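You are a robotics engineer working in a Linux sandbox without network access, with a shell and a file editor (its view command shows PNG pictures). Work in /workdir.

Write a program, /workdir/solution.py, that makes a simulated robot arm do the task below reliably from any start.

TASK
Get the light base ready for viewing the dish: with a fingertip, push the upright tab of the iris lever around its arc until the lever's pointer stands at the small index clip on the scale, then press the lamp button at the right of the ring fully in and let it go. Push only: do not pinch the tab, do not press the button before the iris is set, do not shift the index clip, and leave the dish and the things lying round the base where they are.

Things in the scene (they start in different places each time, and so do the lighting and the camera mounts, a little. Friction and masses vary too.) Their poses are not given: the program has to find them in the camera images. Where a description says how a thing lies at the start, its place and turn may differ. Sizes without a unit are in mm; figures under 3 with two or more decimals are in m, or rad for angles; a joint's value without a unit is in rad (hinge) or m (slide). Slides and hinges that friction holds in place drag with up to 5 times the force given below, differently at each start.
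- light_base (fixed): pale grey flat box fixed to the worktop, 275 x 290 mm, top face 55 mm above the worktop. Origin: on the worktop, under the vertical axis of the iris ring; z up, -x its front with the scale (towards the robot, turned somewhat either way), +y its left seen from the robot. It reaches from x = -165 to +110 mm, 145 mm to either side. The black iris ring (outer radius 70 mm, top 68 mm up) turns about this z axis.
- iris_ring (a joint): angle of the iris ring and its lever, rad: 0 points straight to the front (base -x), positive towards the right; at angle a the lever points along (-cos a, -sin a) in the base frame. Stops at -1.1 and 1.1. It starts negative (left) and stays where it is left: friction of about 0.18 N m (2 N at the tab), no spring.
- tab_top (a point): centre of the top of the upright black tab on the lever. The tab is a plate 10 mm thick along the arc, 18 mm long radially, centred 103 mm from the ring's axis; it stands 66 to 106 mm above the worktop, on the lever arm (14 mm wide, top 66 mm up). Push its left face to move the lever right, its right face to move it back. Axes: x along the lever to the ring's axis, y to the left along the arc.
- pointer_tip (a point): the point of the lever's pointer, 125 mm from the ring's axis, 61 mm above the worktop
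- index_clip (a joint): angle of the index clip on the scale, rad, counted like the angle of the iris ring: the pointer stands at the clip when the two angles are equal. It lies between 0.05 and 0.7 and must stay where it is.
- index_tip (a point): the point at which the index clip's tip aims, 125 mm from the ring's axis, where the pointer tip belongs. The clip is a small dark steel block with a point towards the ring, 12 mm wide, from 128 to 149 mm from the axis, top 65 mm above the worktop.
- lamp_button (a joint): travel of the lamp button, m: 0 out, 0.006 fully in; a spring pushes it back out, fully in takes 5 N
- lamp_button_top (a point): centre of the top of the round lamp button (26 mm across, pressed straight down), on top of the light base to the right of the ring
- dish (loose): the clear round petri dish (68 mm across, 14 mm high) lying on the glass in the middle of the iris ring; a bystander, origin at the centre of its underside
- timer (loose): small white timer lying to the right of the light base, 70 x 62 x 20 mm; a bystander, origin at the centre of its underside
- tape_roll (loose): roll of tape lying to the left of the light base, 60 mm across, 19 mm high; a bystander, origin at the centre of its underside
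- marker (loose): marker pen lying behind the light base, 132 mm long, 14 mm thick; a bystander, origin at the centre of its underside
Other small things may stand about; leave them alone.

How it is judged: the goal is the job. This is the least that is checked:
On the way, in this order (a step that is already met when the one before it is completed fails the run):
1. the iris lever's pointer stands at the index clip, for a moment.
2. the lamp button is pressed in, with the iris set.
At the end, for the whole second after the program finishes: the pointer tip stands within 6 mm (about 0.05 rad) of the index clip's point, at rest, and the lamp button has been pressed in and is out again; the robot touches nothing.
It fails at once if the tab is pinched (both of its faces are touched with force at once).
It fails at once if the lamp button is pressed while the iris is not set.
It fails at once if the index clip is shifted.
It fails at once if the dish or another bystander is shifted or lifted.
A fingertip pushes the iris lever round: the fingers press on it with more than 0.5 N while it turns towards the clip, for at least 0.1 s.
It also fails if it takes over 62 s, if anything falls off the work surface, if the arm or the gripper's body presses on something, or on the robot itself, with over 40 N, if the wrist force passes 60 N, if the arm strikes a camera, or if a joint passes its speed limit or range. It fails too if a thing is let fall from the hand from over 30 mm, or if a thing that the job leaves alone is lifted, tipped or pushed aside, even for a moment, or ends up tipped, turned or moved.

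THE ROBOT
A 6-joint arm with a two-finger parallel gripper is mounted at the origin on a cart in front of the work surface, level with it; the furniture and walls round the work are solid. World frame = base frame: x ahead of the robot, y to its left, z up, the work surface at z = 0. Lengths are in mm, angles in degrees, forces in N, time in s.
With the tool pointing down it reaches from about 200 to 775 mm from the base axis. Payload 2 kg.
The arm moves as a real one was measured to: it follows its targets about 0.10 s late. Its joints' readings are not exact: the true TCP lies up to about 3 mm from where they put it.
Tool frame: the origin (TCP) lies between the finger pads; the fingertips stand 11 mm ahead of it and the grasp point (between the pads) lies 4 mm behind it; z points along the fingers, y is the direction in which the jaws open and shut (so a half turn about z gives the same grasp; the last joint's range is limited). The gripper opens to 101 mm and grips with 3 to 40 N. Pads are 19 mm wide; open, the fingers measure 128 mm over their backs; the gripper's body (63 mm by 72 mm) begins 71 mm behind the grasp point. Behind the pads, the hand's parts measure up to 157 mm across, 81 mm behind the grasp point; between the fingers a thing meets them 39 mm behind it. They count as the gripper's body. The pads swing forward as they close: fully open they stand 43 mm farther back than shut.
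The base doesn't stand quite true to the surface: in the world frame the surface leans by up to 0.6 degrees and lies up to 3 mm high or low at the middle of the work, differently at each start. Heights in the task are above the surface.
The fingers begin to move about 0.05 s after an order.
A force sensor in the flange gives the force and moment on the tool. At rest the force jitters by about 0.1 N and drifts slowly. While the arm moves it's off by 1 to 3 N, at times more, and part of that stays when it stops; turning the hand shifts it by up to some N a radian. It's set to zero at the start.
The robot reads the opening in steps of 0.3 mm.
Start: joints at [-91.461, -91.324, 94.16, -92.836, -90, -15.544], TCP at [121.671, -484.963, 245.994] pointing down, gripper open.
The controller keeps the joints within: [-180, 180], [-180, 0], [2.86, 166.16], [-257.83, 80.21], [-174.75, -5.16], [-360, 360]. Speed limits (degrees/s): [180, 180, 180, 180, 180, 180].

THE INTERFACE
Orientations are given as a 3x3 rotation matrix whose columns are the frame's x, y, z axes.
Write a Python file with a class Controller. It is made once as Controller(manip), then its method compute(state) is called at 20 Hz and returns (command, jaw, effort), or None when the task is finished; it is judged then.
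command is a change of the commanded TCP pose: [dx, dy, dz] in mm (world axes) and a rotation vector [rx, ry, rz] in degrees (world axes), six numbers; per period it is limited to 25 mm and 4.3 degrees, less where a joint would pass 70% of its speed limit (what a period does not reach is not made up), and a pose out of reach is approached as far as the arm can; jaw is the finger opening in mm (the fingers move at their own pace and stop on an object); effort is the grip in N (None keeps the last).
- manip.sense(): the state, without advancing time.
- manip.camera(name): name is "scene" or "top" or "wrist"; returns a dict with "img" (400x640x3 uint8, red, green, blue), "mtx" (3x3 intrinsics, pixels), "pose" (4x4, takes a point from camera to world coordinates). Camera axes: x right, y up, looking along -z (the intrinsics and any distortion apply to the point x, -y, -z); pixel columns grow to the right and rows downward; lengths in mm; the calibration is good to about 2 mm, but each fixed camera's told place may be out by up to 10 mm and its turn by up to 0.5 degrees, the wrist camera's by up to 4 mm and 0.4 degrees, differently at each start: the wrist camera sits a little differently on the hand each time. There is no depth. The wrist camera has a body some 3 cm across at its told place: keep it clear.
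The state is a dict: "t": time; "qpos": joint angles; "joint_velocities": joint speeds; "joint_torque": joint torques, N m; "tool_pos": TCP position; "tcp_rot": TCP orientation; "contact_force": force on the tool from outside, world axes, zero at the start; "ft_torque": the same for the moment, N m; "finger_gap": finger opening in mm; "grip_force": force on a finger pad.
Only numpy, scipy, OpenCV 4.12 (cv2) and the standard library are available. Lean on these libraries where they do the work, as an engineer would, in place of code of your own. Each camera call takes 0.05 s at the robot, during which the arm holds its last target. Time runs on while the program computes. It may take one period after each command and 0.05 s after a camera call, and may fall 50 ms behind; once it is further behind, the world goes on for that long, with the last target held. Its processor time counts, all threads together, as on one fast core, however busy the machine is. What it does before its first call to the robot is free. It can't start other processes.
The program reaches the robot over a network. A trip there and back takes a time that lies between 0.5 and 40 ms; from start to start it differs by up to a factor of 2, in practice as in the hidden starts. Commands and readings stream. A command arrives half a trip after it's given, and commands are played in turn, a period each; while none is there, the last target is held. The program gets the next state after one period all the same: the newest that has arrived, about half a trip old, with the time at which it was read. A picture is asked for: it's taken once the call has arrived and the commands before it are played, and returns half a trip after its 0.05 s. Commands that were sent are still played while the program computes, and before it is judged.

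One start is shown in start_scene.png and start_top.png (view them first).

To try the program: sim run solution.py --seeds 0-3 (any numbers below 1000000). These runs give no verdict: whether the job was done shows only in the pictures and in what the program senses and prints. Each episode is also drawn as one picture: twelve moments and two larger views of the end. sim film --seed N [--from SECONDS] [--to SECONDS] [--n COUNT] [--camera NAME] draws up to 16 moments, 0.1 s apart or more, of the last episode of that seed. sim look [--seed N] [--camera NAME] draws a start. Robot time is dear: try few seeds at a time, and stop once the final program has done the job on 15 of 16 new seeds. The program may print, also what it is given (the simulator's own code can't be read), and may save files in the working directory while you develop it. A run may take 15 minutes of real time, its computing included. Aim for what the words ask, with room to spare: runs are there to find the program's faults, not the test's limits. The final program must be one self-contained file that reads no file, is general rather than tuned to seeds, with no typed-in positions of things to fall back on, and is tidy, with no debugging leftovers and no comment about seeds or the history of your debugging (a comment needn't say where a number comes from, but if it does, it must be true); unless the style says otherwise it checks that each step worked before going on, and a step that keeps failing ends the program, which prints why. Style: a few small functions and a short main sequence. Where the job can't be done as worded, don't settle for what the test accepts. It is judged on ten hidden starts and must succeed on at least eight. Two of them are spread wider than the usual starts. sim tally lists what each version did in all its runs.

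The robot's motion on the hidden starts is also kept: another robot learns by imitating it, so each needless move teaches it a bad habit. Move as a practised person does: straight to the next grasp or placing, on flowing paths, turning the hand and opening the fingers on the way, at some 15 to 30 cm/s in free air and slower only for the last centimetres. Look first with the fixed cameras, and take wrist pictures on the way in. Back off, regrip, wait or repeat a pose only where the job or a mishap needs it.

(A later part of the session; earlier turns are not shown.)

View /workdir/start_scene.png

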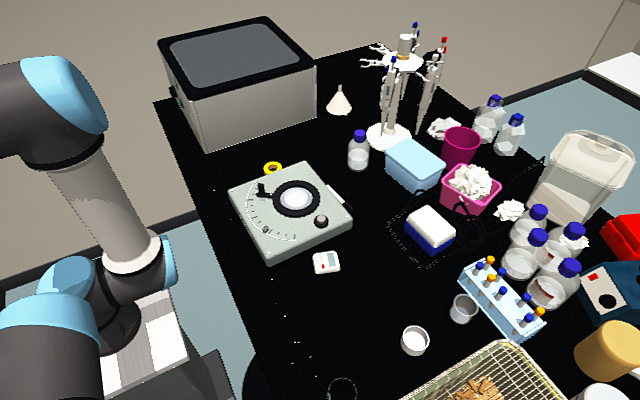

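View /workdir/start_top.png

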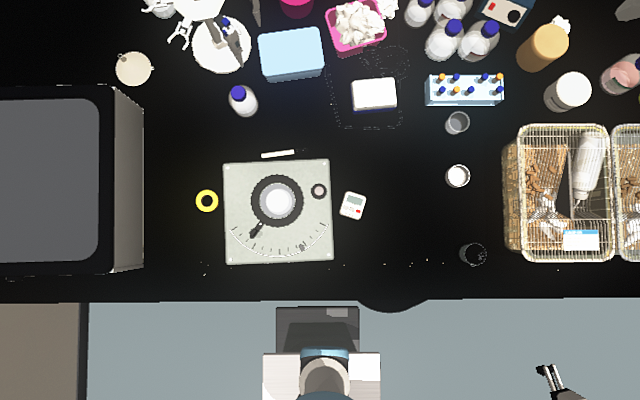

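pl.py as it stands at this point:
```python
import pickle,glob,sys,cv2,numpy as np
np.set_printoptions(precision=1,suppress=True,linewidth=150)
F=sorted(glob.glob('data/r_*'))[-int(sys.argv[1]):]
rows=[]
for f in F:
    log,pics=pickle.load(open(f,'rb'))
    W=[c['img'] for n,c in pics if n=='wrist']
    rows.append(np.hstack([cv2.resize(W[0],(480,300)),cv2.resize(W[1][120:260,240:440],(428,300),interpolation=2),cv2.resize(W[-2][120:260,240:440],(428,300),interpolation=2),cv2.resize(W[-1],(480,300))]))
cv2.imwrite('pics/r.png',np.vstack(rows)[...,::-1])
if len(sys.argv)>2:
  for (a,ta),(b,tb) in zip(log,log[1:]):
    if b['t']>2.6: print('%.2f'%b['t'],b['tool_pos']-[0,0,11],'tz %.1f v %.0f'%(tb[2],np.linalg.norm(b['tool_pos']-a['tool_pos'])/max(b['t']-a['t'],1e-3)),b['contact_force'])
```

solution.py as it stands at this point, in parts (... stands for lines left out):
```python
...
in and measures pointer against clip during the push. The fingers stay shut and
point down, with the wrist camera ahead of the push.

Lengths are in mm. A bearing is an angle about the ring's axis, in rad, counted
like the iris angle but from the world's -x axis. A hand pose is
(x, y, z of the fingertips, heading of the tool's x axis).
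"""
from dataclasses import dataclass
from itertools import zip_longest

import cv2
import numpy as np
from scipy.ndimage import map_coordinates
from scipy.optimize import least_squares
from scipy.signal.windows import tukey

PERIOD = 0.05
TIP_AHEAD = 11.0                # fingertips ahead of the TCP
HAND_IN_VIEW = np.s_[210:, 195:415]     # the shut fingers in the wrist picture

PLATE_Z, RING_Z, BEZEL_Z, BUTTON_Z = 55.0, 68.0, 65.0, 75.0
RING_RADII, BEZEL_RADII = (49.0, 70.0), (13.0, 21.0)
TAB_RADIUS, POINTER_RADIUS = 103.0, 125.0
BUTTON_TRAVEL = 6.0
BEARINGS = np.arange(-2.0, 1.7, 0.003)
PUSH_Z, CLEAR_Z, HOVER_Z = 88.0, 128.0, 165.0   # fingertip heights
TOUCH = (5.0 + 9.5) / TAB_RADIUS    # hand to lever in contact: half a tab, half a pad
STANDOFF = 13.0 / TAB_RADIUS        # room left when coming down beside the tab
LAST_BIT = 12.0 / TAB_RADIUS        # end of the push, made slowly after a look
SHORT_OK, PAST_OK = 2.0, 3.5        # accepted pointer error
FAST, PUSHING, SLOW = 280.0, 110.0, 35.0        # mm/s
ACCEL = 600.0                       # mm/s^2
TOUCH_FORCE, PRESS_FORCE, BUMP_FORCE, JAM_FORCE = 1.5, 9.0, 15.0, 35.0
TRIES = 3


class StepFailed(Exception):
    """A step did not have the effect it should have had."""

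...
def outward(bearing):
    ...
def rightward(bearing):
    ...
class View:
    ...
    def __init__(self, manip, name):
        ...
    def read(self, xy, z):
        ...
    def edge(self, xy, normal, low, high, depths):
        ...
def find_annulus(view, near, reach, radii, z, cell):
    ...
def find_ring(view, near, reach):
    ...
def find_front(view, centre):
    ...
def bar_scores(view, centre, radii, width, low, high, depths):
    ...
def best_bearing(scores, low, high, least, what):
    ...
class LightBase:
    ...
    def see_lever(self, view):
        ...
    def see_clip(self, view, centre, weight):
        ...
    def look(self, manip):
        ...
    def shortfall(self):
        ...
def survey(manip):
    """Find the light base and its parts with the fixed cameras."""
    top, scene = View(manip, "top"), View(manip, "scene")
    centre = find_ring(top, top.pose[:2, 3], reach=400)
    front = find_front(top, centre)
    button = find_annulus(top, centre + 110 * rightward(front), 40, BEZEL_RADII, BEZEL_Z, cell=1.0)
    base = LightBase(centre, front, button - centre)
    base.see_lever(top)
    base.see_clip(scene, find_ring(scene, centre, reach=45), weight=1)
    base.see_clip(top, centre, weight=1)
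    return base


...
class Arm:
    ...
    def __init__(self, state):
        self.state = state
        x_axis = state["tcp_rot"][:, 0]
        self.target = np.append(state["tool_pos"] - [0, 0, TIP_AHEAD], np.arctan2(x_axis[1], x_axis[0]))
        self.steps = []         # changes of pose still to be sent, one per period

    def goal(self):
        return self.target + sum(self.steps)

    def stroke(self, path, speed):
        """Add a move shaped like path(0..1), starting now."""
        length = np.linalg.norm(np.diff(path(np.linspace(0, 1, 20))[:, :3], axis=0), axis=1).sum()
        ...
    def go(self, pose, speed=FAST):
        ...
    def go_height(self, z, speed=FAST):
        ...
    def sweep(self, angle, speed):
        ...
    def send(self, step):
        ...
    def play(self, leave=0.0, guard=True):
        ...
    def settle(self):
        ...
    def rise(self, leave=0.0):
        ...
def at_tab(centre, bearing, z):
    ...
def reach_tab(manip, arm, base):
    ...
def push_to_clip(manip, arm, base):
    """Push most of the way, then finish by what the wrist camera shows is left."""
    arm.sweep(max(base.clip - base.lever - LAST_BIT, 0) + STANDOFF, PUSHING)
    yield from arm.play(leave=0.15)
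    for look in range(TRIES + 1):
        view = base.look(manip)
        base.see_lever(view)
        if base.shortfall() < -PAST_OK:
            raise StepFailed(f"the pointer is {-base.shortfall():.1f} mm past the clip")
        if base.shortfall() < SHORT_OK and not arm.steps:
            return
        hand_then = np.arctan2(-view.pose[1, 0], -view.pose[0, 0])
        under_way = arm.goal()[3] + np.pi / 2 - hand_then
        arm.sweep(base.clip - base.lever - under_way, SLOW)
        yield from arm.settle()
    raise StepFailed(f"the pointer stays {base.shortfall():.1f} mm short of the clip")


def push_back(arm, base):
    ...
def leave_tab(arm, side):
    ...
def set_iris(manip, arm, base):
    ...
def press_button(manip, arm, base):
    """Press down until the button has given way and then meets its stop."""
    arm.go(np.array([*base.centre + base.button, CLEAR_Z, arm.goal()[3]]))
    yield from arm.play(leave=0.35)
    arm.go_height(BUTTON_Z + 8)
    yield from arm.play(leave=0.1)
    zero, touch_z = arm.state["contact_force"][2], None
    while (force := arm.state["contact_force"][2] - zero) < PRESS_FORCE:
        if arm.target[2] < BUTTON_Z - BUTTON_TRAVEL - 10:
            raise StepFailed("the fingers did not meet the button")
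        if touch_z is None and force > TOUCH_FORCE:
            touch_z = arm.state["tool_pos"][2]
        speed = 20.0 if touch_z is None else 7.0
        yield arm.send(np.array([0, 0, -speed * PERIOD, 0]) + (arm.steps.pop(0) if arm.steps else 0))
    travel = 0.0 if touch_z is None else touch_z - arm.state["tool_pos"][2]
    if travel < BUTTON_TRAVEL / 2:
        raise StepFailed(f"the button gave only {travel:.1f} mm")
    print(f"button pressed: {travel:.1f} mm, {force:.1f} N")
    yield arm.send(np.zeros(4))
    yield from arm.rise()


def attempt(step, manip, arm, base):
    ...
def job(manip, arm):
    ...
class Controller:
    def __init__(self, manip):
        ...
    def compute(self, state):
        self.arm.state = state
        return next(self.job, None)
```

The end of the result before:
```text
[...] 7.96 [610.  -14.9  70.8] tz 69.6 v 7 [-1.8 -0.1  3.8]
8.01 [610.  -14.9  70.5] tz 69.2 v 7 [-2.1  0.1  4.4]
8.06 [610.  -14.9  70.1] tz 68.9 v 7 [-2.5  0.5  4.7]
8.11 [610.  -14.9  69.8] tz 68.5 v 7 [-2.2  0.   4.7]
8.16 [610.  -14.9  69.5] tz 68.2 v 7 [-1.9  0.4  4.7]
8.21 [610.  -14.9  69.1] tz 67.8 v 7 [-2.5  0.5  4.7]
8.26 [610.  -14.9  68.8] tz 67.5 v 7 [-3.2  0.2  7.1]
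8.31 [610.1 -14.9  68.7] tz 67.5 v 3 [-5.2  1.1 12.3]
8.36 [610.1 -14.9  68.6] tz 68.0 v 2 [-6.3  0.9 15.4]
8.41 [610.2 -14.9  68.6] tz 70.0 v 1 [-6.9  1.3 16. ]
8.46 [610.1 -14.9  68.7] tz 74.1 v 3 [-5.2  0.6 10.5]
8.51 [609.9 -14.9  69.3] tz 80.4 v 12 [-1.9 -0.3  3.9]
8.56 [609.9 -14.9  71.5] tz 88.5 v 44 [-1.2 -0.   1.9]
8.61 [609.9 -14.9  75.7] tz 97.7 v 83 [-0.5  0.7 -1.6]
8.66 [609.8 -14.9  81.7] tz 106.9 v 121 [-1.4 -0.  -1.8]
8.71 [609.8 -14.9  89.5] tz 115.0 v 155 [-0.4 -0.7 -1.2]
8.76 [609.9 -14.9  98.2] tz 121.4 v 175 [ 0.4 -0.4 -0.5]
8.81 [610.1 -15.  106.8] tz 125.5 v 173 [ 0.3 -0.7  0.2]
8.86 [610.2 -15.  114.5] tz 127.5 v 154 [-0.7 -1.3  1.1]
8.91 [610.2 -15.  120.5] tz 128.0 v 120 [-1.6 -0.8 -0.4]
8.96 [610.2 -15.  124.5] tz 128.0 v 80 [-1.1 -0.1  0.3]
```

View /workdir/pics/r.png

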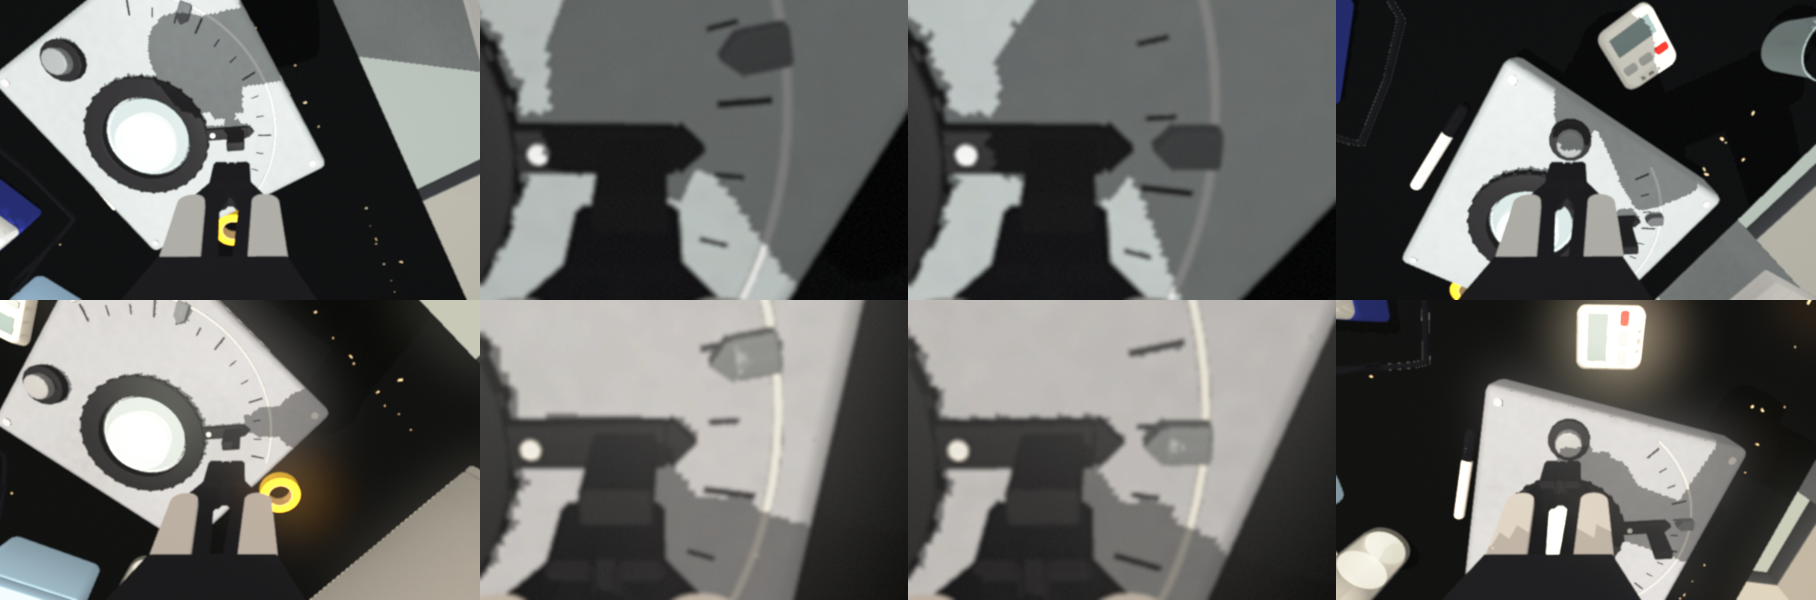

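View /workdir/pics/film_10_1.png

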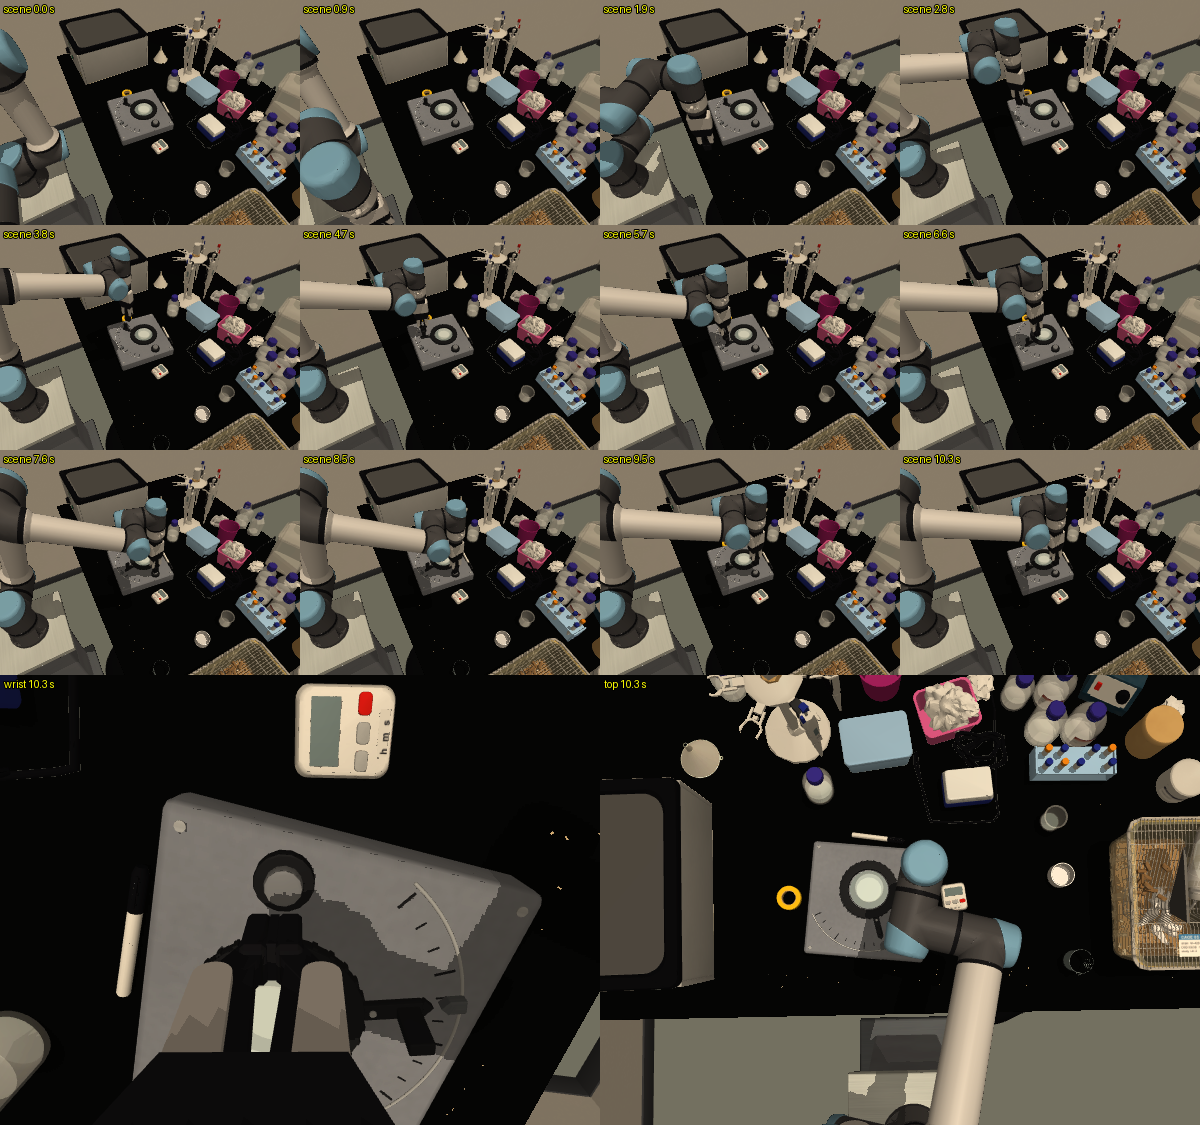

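```bash
cd /workdir; python3 - <<'E'
s=open('solution.py').read()
def rep(a,b):
    global s
    assert s.count(a)==1,a
    s=s.replace(a,b)
rep("np.s_[210:, 195:415]","np.s_[230:, 195:415]")
rep("from dataclasses","from collections import deque\nfrom contextlib import suppress\nfrom dataclasses")
rep("    base.see_clip(scene, find_ring","    with suppress(StepFailed):      # the scene view is only a second opinion\n        base.see_clip(scene, find_ring")
rep("""one per period

""","""one per period
        self.recent_fz = deque(maxlen=12)

    def update(self, state):
        self.state = state
        self.recent_fz.append(state["contact_force"][2])

""")
rep("self.arm.state = state\n        return","self.arm.update(state)\n        return")
rep("""    arm.go_height(BUTTON_Z + 8)
    yield from arm.play(leave=0.1)
    zero, touch_z = arm.state["contact_force"][2], None
""","""    arm.go_height(BUTTON_Z + 8)
    yield from arm.play(leave=0.1)
    zero, touch_z = np.median(arm.recent_fz), None
""")
rep("        if touch_z is None and force > TOUCH_FORCE:","        if touch_z is None and force > TOUCH_FORCE and arm.target[2] < BUTTON_Z + 5:")
open('solution.py','w').write(s)
E
cat solution.py devtail.py > dev.py; sed 's/^LAST_BIT = .*/LAST_BIT = 12.0 \/ TAB_RADIUS; EXTRA=[0.4]/; s/arm.sweep(max(base.clip - base.lever - LAST_BIT, 0) + STANDOFF, PUSHING)/arm.sweep(max(base.clip - base.lever - LAST_BIT, 0) + STANDOFF+(EXTRA.pop() if EXTRA else 0)*.7, PUSHING)/' dev.py > dev_over.py
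sim run dev_over.py --seeds 2; sim run dev.py --seeds 3-7; python3 pl.py 6
```

View /workdir/pics/r.png

```text
seed 2: ran (14.56 s)
  peaks (forces smoothed over 0.04 s; joint_speed as a share of its limit): {'wrist_N': 16.92, 'joint_speed': 0.5}
  printed:
    top [605.5  16.5] lever -0.742 clip nan own nan (0.00) hand 1.541
    wrist [596.1  17.4] lever -0.739 clip 0.391 own 0.390 (0.30) hand -0.810
    wrist [593.6  14. ] lever 0.462 clip 0.389 own 0.383 (0.34) hand 0.494
    set_iris: the pointer is 9.1 mm past the clip
    wrist [593.7  15.2] lever 0.182 clip 0.388 own 0.382 (0.29) hand 0.384
    wrist [593.4  15.3] lever 0.193 clip 0.388 own 0.386 (0.37) hand 0.106
    wrist [593.4  14.7] lever 0.283 clip 0.387 own 0.384 (0.32) hand 0.300
    wrist [593.6  14.6] lever 0.386 clip 0.386 own 0.385 (0.34) hand 0.403
    iris set: clip minus pointer +0.1 mm
    button pressed: 3.7 mm, 11.3 N
    data/r_1799213947474339057.pkl
seed 2 drawn, picture: /workdir/pics/film_11_2.png
1 run
seed 3: ran (9.86 s)
  peaks (forces smoothed over 0.04 s; joint_speed as a share of its limit): {'wrist_N': 16.31, 'joint_speed': 0.44}
  printed:
    top [ 538.3 -106.3] lever -1.148 clip nan own nan (0.00) hand 1.558
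    wrist [535.2 -99.2] lever -1.147 clip 0.089 own 0.047 (0.01) hand -1.188
    wrist [ 535.3 -100.6] lever -0.096 clip 0.088 own 0.087 (0.44) hand -0.101
    wrist [ 535.6 -101. ] lever 0.083 clip 0.088 own 0.170 (0.03) hand 0.082
    iris set: clip minus pointer +0.6 mm
    button pressed: 3.8 mm, 10.8 N
    data/r_1799213962053146325.pkl
seed 4: ran (9.72 s)
  peaks (forces smoothed over 0.04 s; joint_speed as a share of its limit): {'wrist_N': 17.79, 'joint_speed': 0.41}
  printed:
    top [535.2 111.4] lever -0.337 clip nan own nan (0.00) hand 1.535
    wrist [540.6 106.8] lever -0.324 clip 0.558 own 0.559 (0.47) hand -0.428
    wrist [540.9 106. ] lever 0.356 clip 0.558 own 0.558 (0.44) hand 0.349
    wrist [541.1 106. ] lever 0.556 clip 0.557 own 0.555 (0.38) hand 0.551
    iris set: clip minus pointer +0.1 mm
    button pressed: 6.0 mm, 12.5 N
    data/r_1799213963647337535.pkl
seed 5: ran (10.26 s)
  peaks (forces smoothed over 0.04 s; joint_speed as a share of its limit): {'wrist_N': 14.18, 'joint_speed': 0.41}
  printed:
    top [562.2  -9.4] lever -1.042 clip nan own nan (0.00) hand 1.548
    wrist [557.1 -10.5] lever -1.034 clip 0.190 own nan (0.00) hand -1.098
    wrist [558.5 -16. ] lever -0.007 clip 0.187 own 0.185 (0.35) hand 0.002
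    wrist [559.7 -16.6] lever 0.178 clip 0.186 own 0.184 (0.36) hand 0.195
    iris set: clip minus pointer +1.0 mm
    button pressed: 5.2 mm, 9.8 N
    data/r_1799213962993747348.pkl
seed 6: ran (9.17 s)
  peaks (forces smoothed over 0.04 s; joint_speed as a share of its limit): {'wrist_N': 15.68, 'joint_speed': 0.43}
  printed:
    top [538.4  31. ] lever -0.373 clip nan own nan (0.00) hand 1.596
    wrist [538.9  34.7] lever -0.377 clip 0.450 own 0.449 (0.20) hand -0.457
    wrist [538.8  35.3] lever 0.226 clip 0.445 own 0.443 (0.51) hand 0.230
    wrist [538.5  35.6] lever 0.446 clip 0.443 own 0.441 (0.40) hand 0.448
    iris set: clip minus pointer -0.4 mm
    button pressed: 4.5 mm, 10.0 N
    data/r_1799213963605333425.pkl
seed 7: ran (10.52 s)
  peaks (forces smoothed over 0.04 s; joint_speed as a share of its limit): {'wrist_N': 17.81, 'joint_speed': 0.41}
  printed:
    top [542.5 191.9] lever -0.750 clip nan own nan (0.00) hand 1.557
    wrist [541.7 191.2] lever -0.747 clip 0.634 own 0.643 (0.12) hand -0.827
    wrist [541.1 193.2] lever 0.469 clip 0.646 own 0.647 (0.55) hand 0.449
    wrist [540.9 193.4] lever 0.646 clip 0.647 own 0.647 (0.56) hand 0.625
    iris set: clip minus pointer +0.1 mm
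    button pressed: 5.4 mm, 12.6 N
    data/r_1799213974996752403.pkl
seed 3 drawn, picture: /workdir/pics/film_16_3.png
seed 4 drawn, picture: /workdir/pics/film_16_4.png
seed 5 drawn, picture: /workdir/pics/film_16_5.png
seed 6 drawn, picture: /workdir/pics/film_16_6.png
seed 7 drawn, picture: /workdir/pics/film_16_7.png
5 run
```

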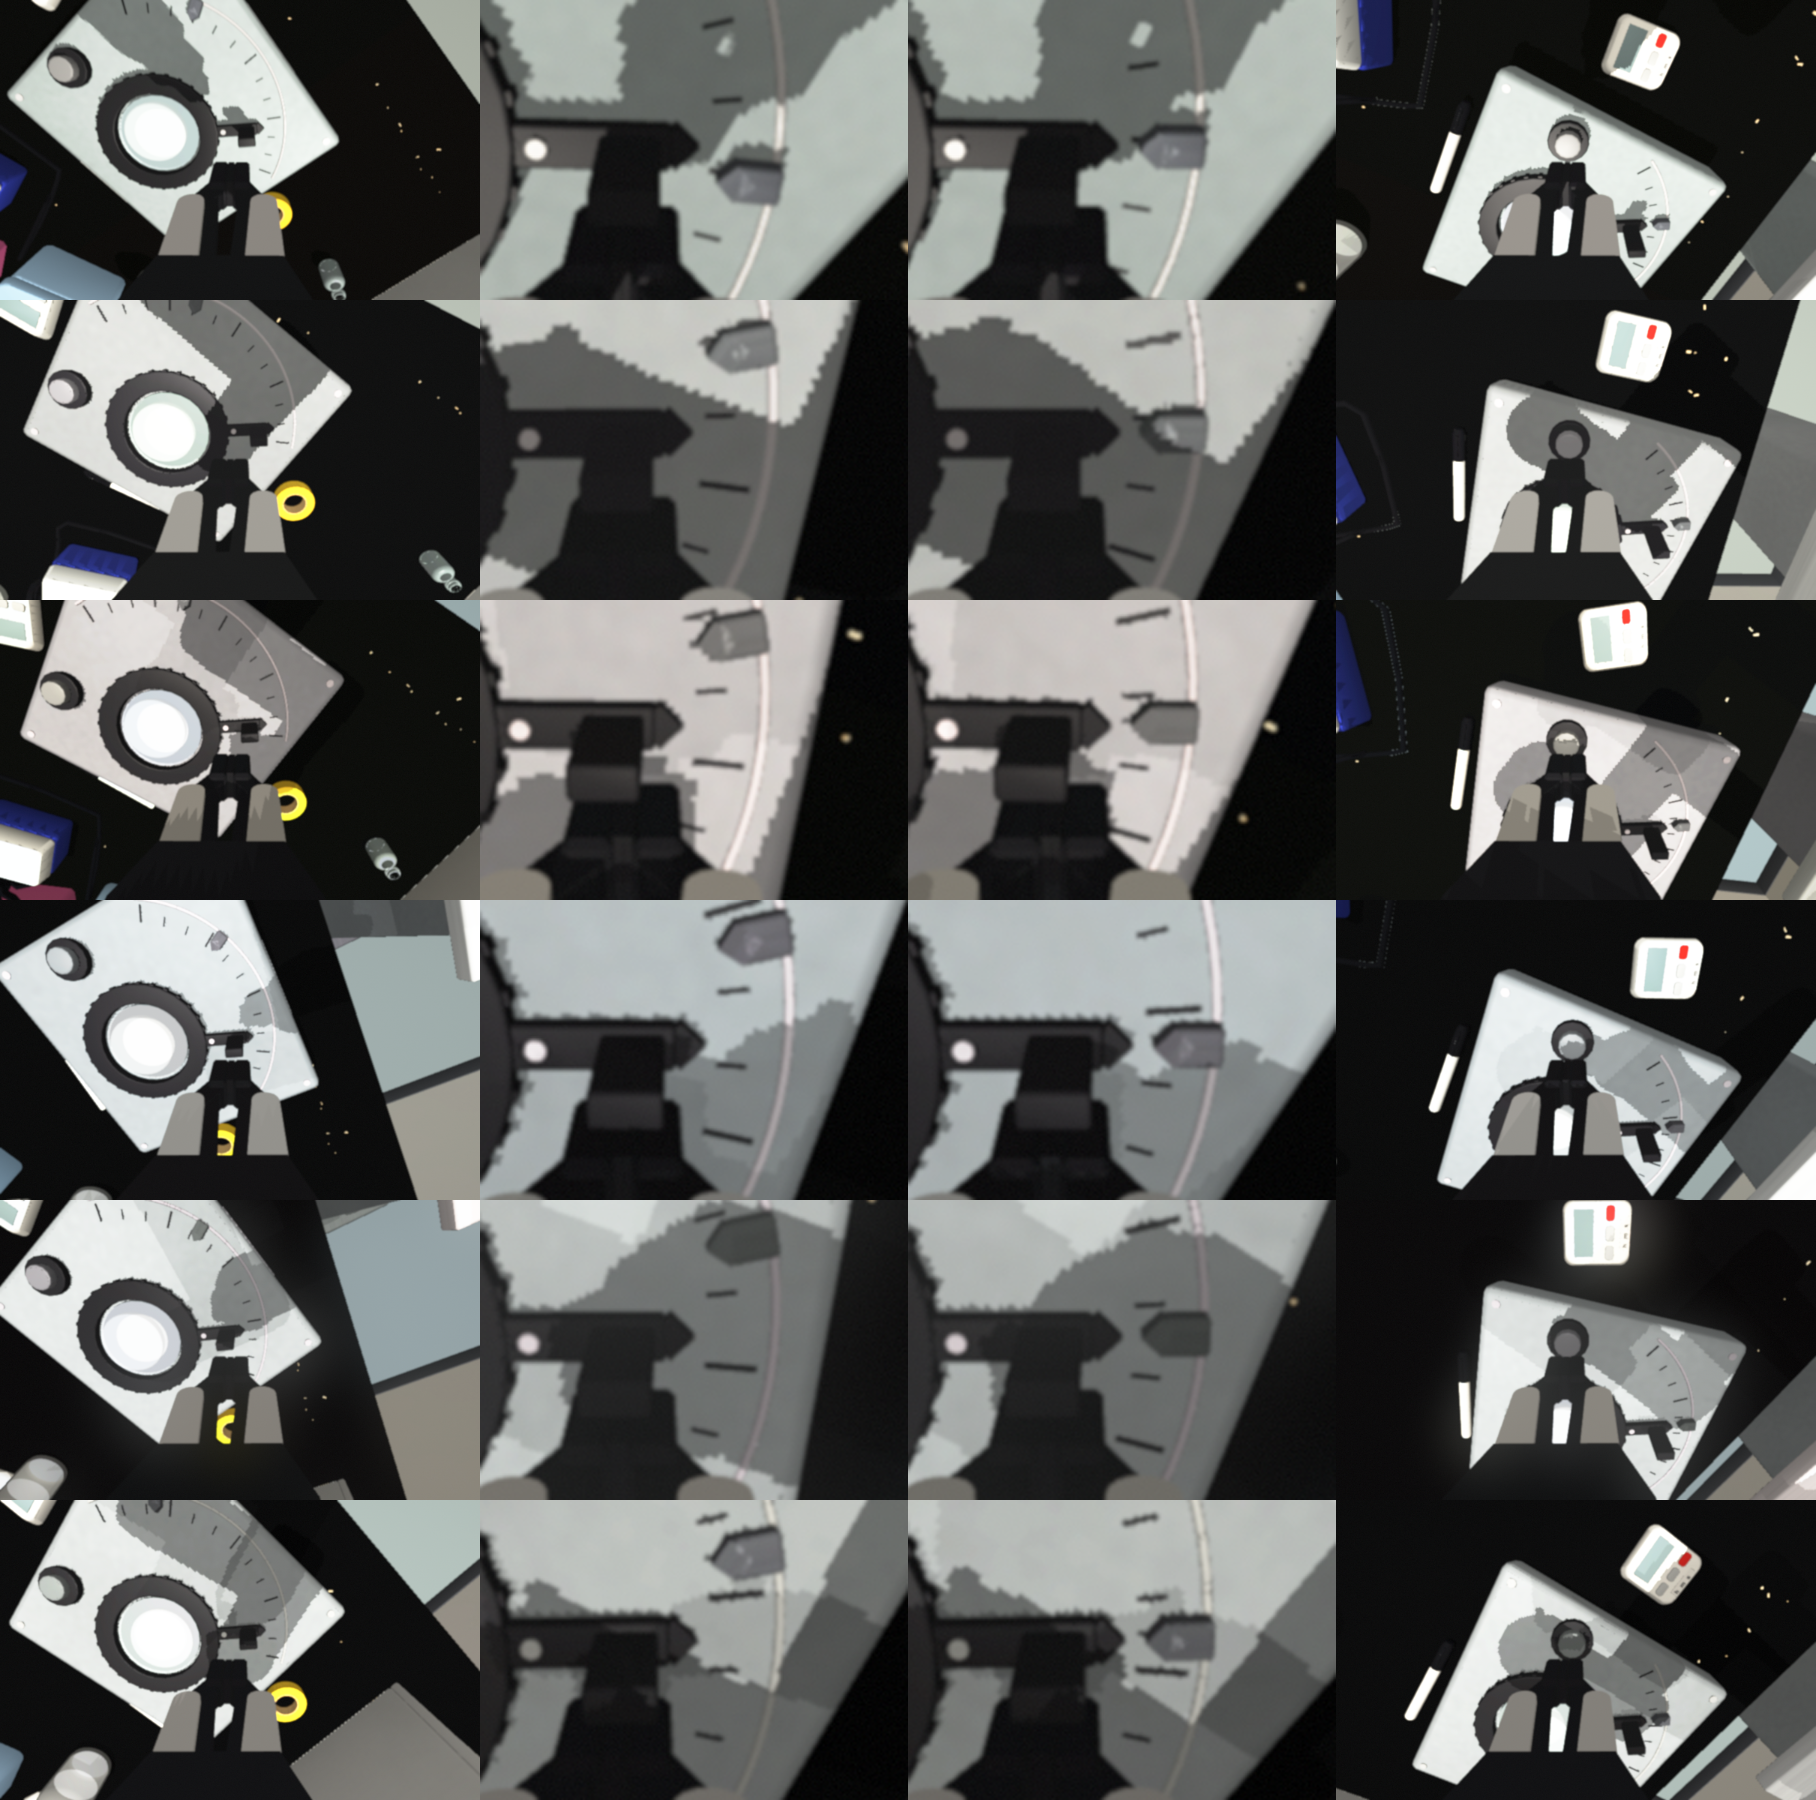

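```bash
cd /workdir; cat > t2.py <<'E'
import pickle,glob,numpy as np,cv2,solution as S
np.set_printoptions(precision=1,suppress=True,linewidth=250)
mm=cv2.minMaxLoc; sc=[]
def f(x):
    r=mm(x); sc.append(round(r[1],2)); return r
cv2.minMaxLoc=f
bb=S.best_bearing; lv=[]
def g(s,lo,hi,le,w):
    a=bb(s,lo,hi,le,w)
    if w=='lever':
        s=s*((S.BEARINGS>lo)&(S.BEARINGS<hi)); lv.append('%.2f/%.2f'%(s.max(),s[abs(S.BEARINGS-a)>.12].max()))
    return a
S.best_bearing=g
class M:
    def __init__(s,p): s.p=list(p)
    def camera(s,n): return s.p.pop(0)[1]
for f_ in sorted(glob.glob('data/r_*')):
    log,pics=pickle.load(open(f_,'rb'))
    Z=np.array([[s['tool_pos'][2]-11,s['contact_force'][2]] for s,_ in log]); k=Z[:,0].argmin()
    print('z',Z[k-24:k+2,0]);print('f',Z[k-24:k+2,1])
    sc.clear();lv.clear();m=M(pics[:-1]);b=S.survey(m)
    while m.p: b.see_lever(b.look(m))
    print('   ',sc,lv)
E
python3 t2.py
```

```text
z [91.2 86.6 83.3 81.4 80.1 79.  78.  76.9 76.  75.1 74.4 73.9 73.5 73.1 72.8 72.5 72.1 71.8 71.4 71.1 70.8 70.4 70.2 70.1 70.1 70.3]
f [-0.5 -0.6 -0.8 -0.2 -0.2 -0.1  0.3  0.3  2.   2.   2.6  3.1  3.2  3.6  3.6  3.8  4.5  4.3  4.2  4.4  4.7  5.1 11.4 14.5 15.2  9.5]
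    [0.91, 0.89, 0.8, 0.73, 0.73, 0.71] ['0.90/0.01', '0.73/0.05', '0.90/0.05', '0.90/0.06']
z [86.6 83.3 81.4 80.1 79.  77.9 77.  76.  75.  74.  73.1 72.4 71.9 71.5 71.2 70.8 70.5 70.1 69.8 69.5 69.1 68.8 68.7 68.6 68.6 68.7]
f [-1.1 -0.7  0.4  0.6  0.5  0.8  0.7  0.1 -0.   2.5  2.6  3.4  3.6  3.5  3.8  3.8  4.4  4.7  4.7  4.7  4.7  7.1 12.3 15.4 16.  10.5]
    [0.88, 0.89, 0.8, 0.73, 0.73, 0.74] ['0.87/0.02', '0.57/0.04', '0.69/0.01', '0.67/0.02']
z [104.8  97.5  91.2  86.6  83.3  81.4  80.1  79.   78.   77.   76.   75.   74.   73.   72.1  71.1  70.2  69.4  69.   68.6  68.2  67.9  67.5  67.4  67.3  67.3]
f [ 1.1  0.  -0.6 -0.4 -0.7  0.   0.4  0.5  0.7  0.4  0.4  0.8  0.7  1.7  2.   2.7  3.2  3.9  4.   4.5  4.7  4.9  6.8 12.3 15.4 16.3]
    [0.86, 0.89, 0.71, 0.65, 0.64, 0.72, 0.69, 0.68, 0.66] ['0.67/0.02', '0.56/0.03', '0.52/0.03', '0.51/0.05', '0.44/0.10', '0.48/0.03', '0.49/0.04']
z [86.5 83.3 81.4 80.1 79.  78.  77.  75.9 75.  74.  73.  72.  71.  70.1 69.1 68.1 67.4 66.9 66.6 66.2 65.9 65.5 65.3 65.2 65.2 65.3]
f [-0.7 -0.8 -0.8 -0.2 -0.1 -0.3  0.1 -0.2 -0.2 -0.2 -0.5 -0.7  1.1  1.5  2.4  2.4  3.2  3.8  3.9  4.5  4.5  4.7 11.1 15.  15.5  9.2]
    [0.89, 0.82, 0.83, 0.61, 0.69, 0.7] ['0.59/0.01', '0.59/0.02', '0.56/0.02', '0.56/0.02']
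z [83.3 81.4 80.1 79.  77.9 76.9 75.9 75.  73.9 72.9 72.  71.1 70.3 69.9 69.5 69.1 68.8 68.4 68.1 67.8 67.4 67.1 66.8 66.7 66.7 66.8]
f [-0.2  0.1  0.1 -0.   0.3  0.3  0.2  0.3  0.4  0.9  2.   2.4  2.7  3.4  3.2  3.6  3.7  4.2  4.4  4.5  4.7  5.3  9.4 13.1 13.9  7.7]
    [0.87, 0.87, 0.83, 0.63, 0.67, 0.69] ['0.69/0.01', '0.69/0.08', '0.69/0.01', '0.76/0.01']
z [123.7 118.9 112.4 104.8  97.5  91.3  86.5  83.4  81.4  80.1  79.   78.   77.   76.   75.1  74.4  73.9  73.5  73.1  72.8  72.5  72.1  71.8  71.5  71.4  71.4]
f [ 1.7  1.5  0.3  1.8  0.8 -0.4 -0.4 -0.4 -0.2 -0.2  0.   0.   1.8  2.7  2.4  3.9  3.8  3.9  4.6  4.7  5.   5.2  5.1 10.9 14.8 15.6]
    [0.9, 0.9, 0.82, 0.67, 0.75, 0.75] ['0.63/0.00', '0.78/0.10', '0.99/0.03', '0.99/0.03']
z [97.5 91.3 86.6 83.3 81.4 80.1 79.  78.  77.1 76.3 75.9 75.5 75.1 74.8 74.4 74.1 73.8 73.4 73.1 72.8 72.4 72.1 72.  71.9 71.9 72. ]
f [-0.1 -0.7 -1.2 -1.1 -0.1  0.1  0.6  1.8  2.5  2.4  3.   3.2  3.7  3.9  3.8  3.7  4.2  4.   4.4  4.7  5.1  8.6 12.3 16.1 16.6  9.7]
    [0.91, 0.9, 0.82, 0.7, 0.71, 0.7] ['0.94/0.00', '0.63/0.06', '0.67/0.02', '0.71/0.01']
z [97.5 91.3 86.5 83.4 81.4 80.1 79.  78.  77.  76.  75.1 74.4 73.9 73.5 73.1 72.8 72.5 72.1 71.8 71.4 71.1 70.8 70.6 70.5 70.5 70.7]
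f [-0.8 -0.5 -0.3 -0.1 -0.2  0.6  0.2  0.4  0.7  1.9  2.7  3.2  3.3  3.1  3.4  3.7  3.9  4.1  3.9  4.5  4.8  7.2 12.9 16.6 17.2  9.6]
    [0.84, 0.91, 0.76, 0.61, 0.72, 0.69] ['0.75/0.01', '0.65/0.13', '0.79/0.19', '0.75/0.11']
```

```bash
cd /workdir; sed -i 's/JAM_FORCE = 1.5, 9.0/JAM_FORCE = 1.0, 9.0/' solution.py; sim run solution.py --seeds 100-107 | grep -v -e drawn -e printed;  sim run solution.py --seeds 108-115 | grep -v -e drawn -e printed; sim tally
python3 - <<'E'
import glob,cv2,numpy as np
I=[]
for s in range(100,116):
    im=cv2.imread(sorted(glob.glob(f'pics/film_*_{s}.png'))[-1])[675:,:600][90:450,150:600].copy()
    im=(255*(im/255.)**.6).astype('uint8');cv2.putText(im,str(s),(5,20),0,.7,(0,255,255),2);I.append(im)
cv2.imwrite('pics/end.png',np.vstack([np.hstack(I[i:i+4]) for i in range(0,16,4)]))
E
```

View /workdir/pics/end.png

```text
seed 100: ran (9.76 s)
  peaks (forces smoothed over 0.04 s; joint_speed as a share of its limit): {'wrist_N': 18.54, 'joint_speed': 0.39}
    iris set: clip minus pointer -0.4 mm
    button pressed: 4.6 mm, 12.9 N
seed 101: ran (10.11 s)
  peaks (forces smoothed over 0.04 s; joint_speed as a share of its limit): {'wrist_N': 16.28, 'joint_speed': 0.4}
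    iris set: clip minus pointer -0.1 mm
    button pressed: 4.9 mm, 12.1 N
seed 102: ran (10.26 s)
  peaks (forces smoothed over 0.04 s; joint_speed as a share of its limit): {'wrist_N': 15.59, 'joint_speed': 0.4}
    iris set: clip minus pointer +1.0 mm
    button pressed: 4.2 mm, 10.7 N
seed 103: ran (9.41 s)
  peaks (forces smoothed over 0.04 s; joint_speed as a share of its limit): {'wrist_N': 14.56, 'joint_speed': 0.41}
    iris set: clip minus pointer +0.9 mm
    button pressed: 5.5 mm, 9.6 N
seed 104: ran (10.11 s)
  peaks (forces smoothed over 0.04 s; joint_speed as a share of its limit): {'wrist_N': 16.92, 'joint_speed': 0.43}
    iris set: clip minus pointer -0.1 mm
    button pressed: 4.9 mm, 10.7 N
seed 105: ran (10.01 s)
  peaks (forces smoothed over 0.04 s; joint_speed as a share of its limit): {'wrist_N': 14.89, 'joint_speed': 0.39}
    iris set: clip minus pointer +0.3 mm
    button pressed: 5.4 mm, 10.0 N
seed 106: ran (8.86 s)
  peaks (forces smoothed over 0.04 s; joint_speed as a share of its limit): {'wrist_N': 12.83, 'joint_speed': 0.4}
    iris set: clip minus pointer -0.0 mm
    button pressed: 5.7 mm, 9.7 N
seed 107: ran (9.26 s)
  peaks (forces smoothed over 0.04 s; joint_speed as a share of its limit): {'wrist_N': 13.53, 'joint_speed': 0.4}
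    iris set: clip minus pointer +0.5 mm
    button pressed: 5.5 mm, 9.8 N
8 run
seed 108: ran (9.91 s)
  peaks (forces smoothed over 0.04 s; joint_speed as a share of its limit): {'wrist_N': 17.79, 'joint_speed': 0.43}
    iris set: clip minus pointer -0.3 mm
    button pressed: 6.5 mm, 12.7 N
seed 109: ran (9.51 s)
  peaks (forces smoothed over 0.04 s; joint_speed as a share of its limit): {'wrist_N': 14.75, 'joint_speed': 0.4}
    iris set: clip minus pointer +1.3 mm
    button pressed: 5.4 mm, 10.6 N
seed 110: ran (10.06 s)
  peaks (forces smoothed over 0.04 s; joint_speed as a share of its limit): {'wrist_N': 13.73, 'joint_speed': 0.41}
    iris set: clip minus pointer +0.1 mm
    button pressed: 4.8 mm, 9.3 N
seed 111: ran (8.61 s)
  peaks (forces smoothed over 0.04 s; joint_speed as a share of its limit): {'wrist_N': 17.48, 'joint_speed': 0.42}
    iris set: clip minus pointer -0.2 mm
    button pressed: 5.9 mm, 12.8 N
seed 112: ran (10.86 s)
  peaks (forces smoothed over 0.04 s; joint_speed as a share of its limit): {'wrist_N': 18.23, 'joint_speed': 0.41}
    iris set: clip minus pointer +0.0 mm
    button pressed: 5.0 mm, 12.9 N
seed 113: ran (9.71 s)
  peaks (forces smoothed over 0.04 s; joint_speed as a share of its limit): {'wrist_N': 17.82, 'joint_speed': 0.42}
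    iris set: clip minus pointer +0.8 mm
    button pressed: 5.4 mm, 12.8 N
seed 114: ran (9.41 s)
  peaks (forces smoothed over 0.04 s; joint_speed as a share of its limit): {'wrist_N': 14.74, 'joint_speed': 0.4}
    iris set: clip minus pointer +0.6 mm
    button pressed: 5.0 mm, 9.9 N
seed 115: ran (9.81 s)
  peaks (forces smoothed over 0.04 s; joint_speed as a share of its limit): {'wrist_N': 17.33, 'joint_speed': 0.42}
    iris set: clip minus pointer +0.8 mm
    button pressed: 5.0 mm, 11.9 N
8 run
version 1, grab.py: 6 runs, on seeds 0-5; peak wrist force 0 N, highest fall 0 mm, largest shift of a thing to be left alone 0 mm
version 2, ex.py: 2 runs, on seeds 0-1; peak wrist force 1 N, highest fall 0 mm, largest shift of a thing to be left alone 0 mm
version 3, dev.py: 2 runs, on seeds 0-1; peak wrist force 16 N, highest fall 0 mm, largest shift of a thing to be left alone 0 mm
version 4, dev_over.py: 1 runs, on seeds 2; peak wrist force 17 N, highest fall 0 mm, largest shift of a thing to be left alone 0 mm
version 5, dev.py: 5 runs, on seeds 3-7; peak wrist force 18 N, highest fall 0 mm, largest shift of a thing to be left alone 0 mm
version 6, solution.py as it stands: 16 runs, on seeds 100-115; peak wrist force 18 N, highest fall 0 mm, largest shift of a thing to be left alone 0 mm
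```

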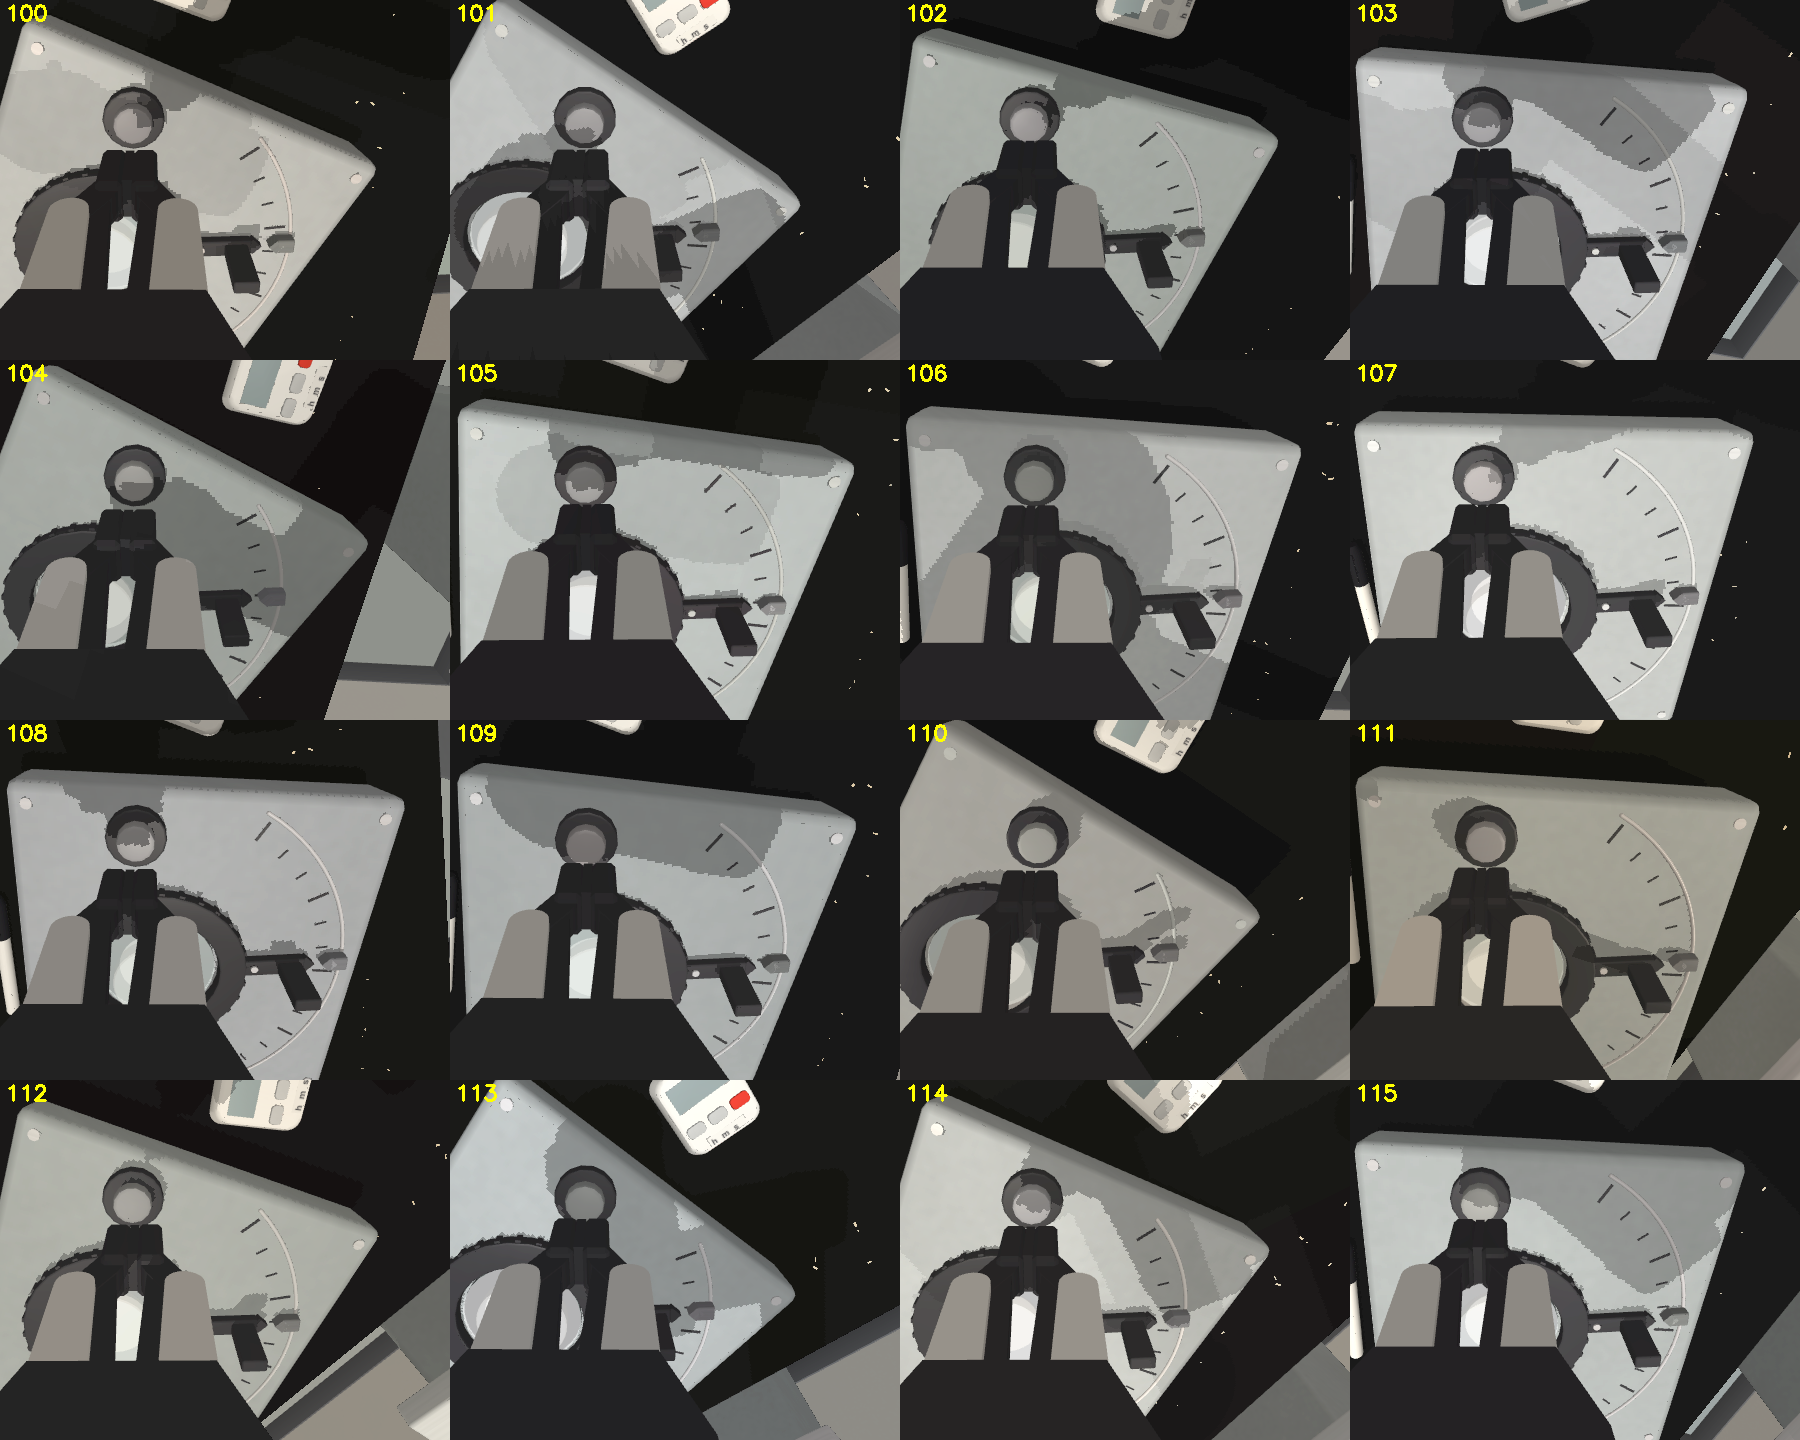

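```bash
cd /workdir; rm -rf data __pycache__ grab.py ex.py v.py v2.py t1.py t2.py pl.py dev.py dev_over.py devtail.py; ls; wc -l solution.py; grep -n -i -E "seed|pickle|open\(|debug" solution.py; sim tally | tail -1
```

```text
pics
solution.py
start_scene.png
start_top.png
359 solution.py
version 6, solution.py as it stands: 16 runs, on seeds 100-115; peak wrist force 18 N, highest fall 0 mm, largest shift of a thing to be left alone 0 mm
```

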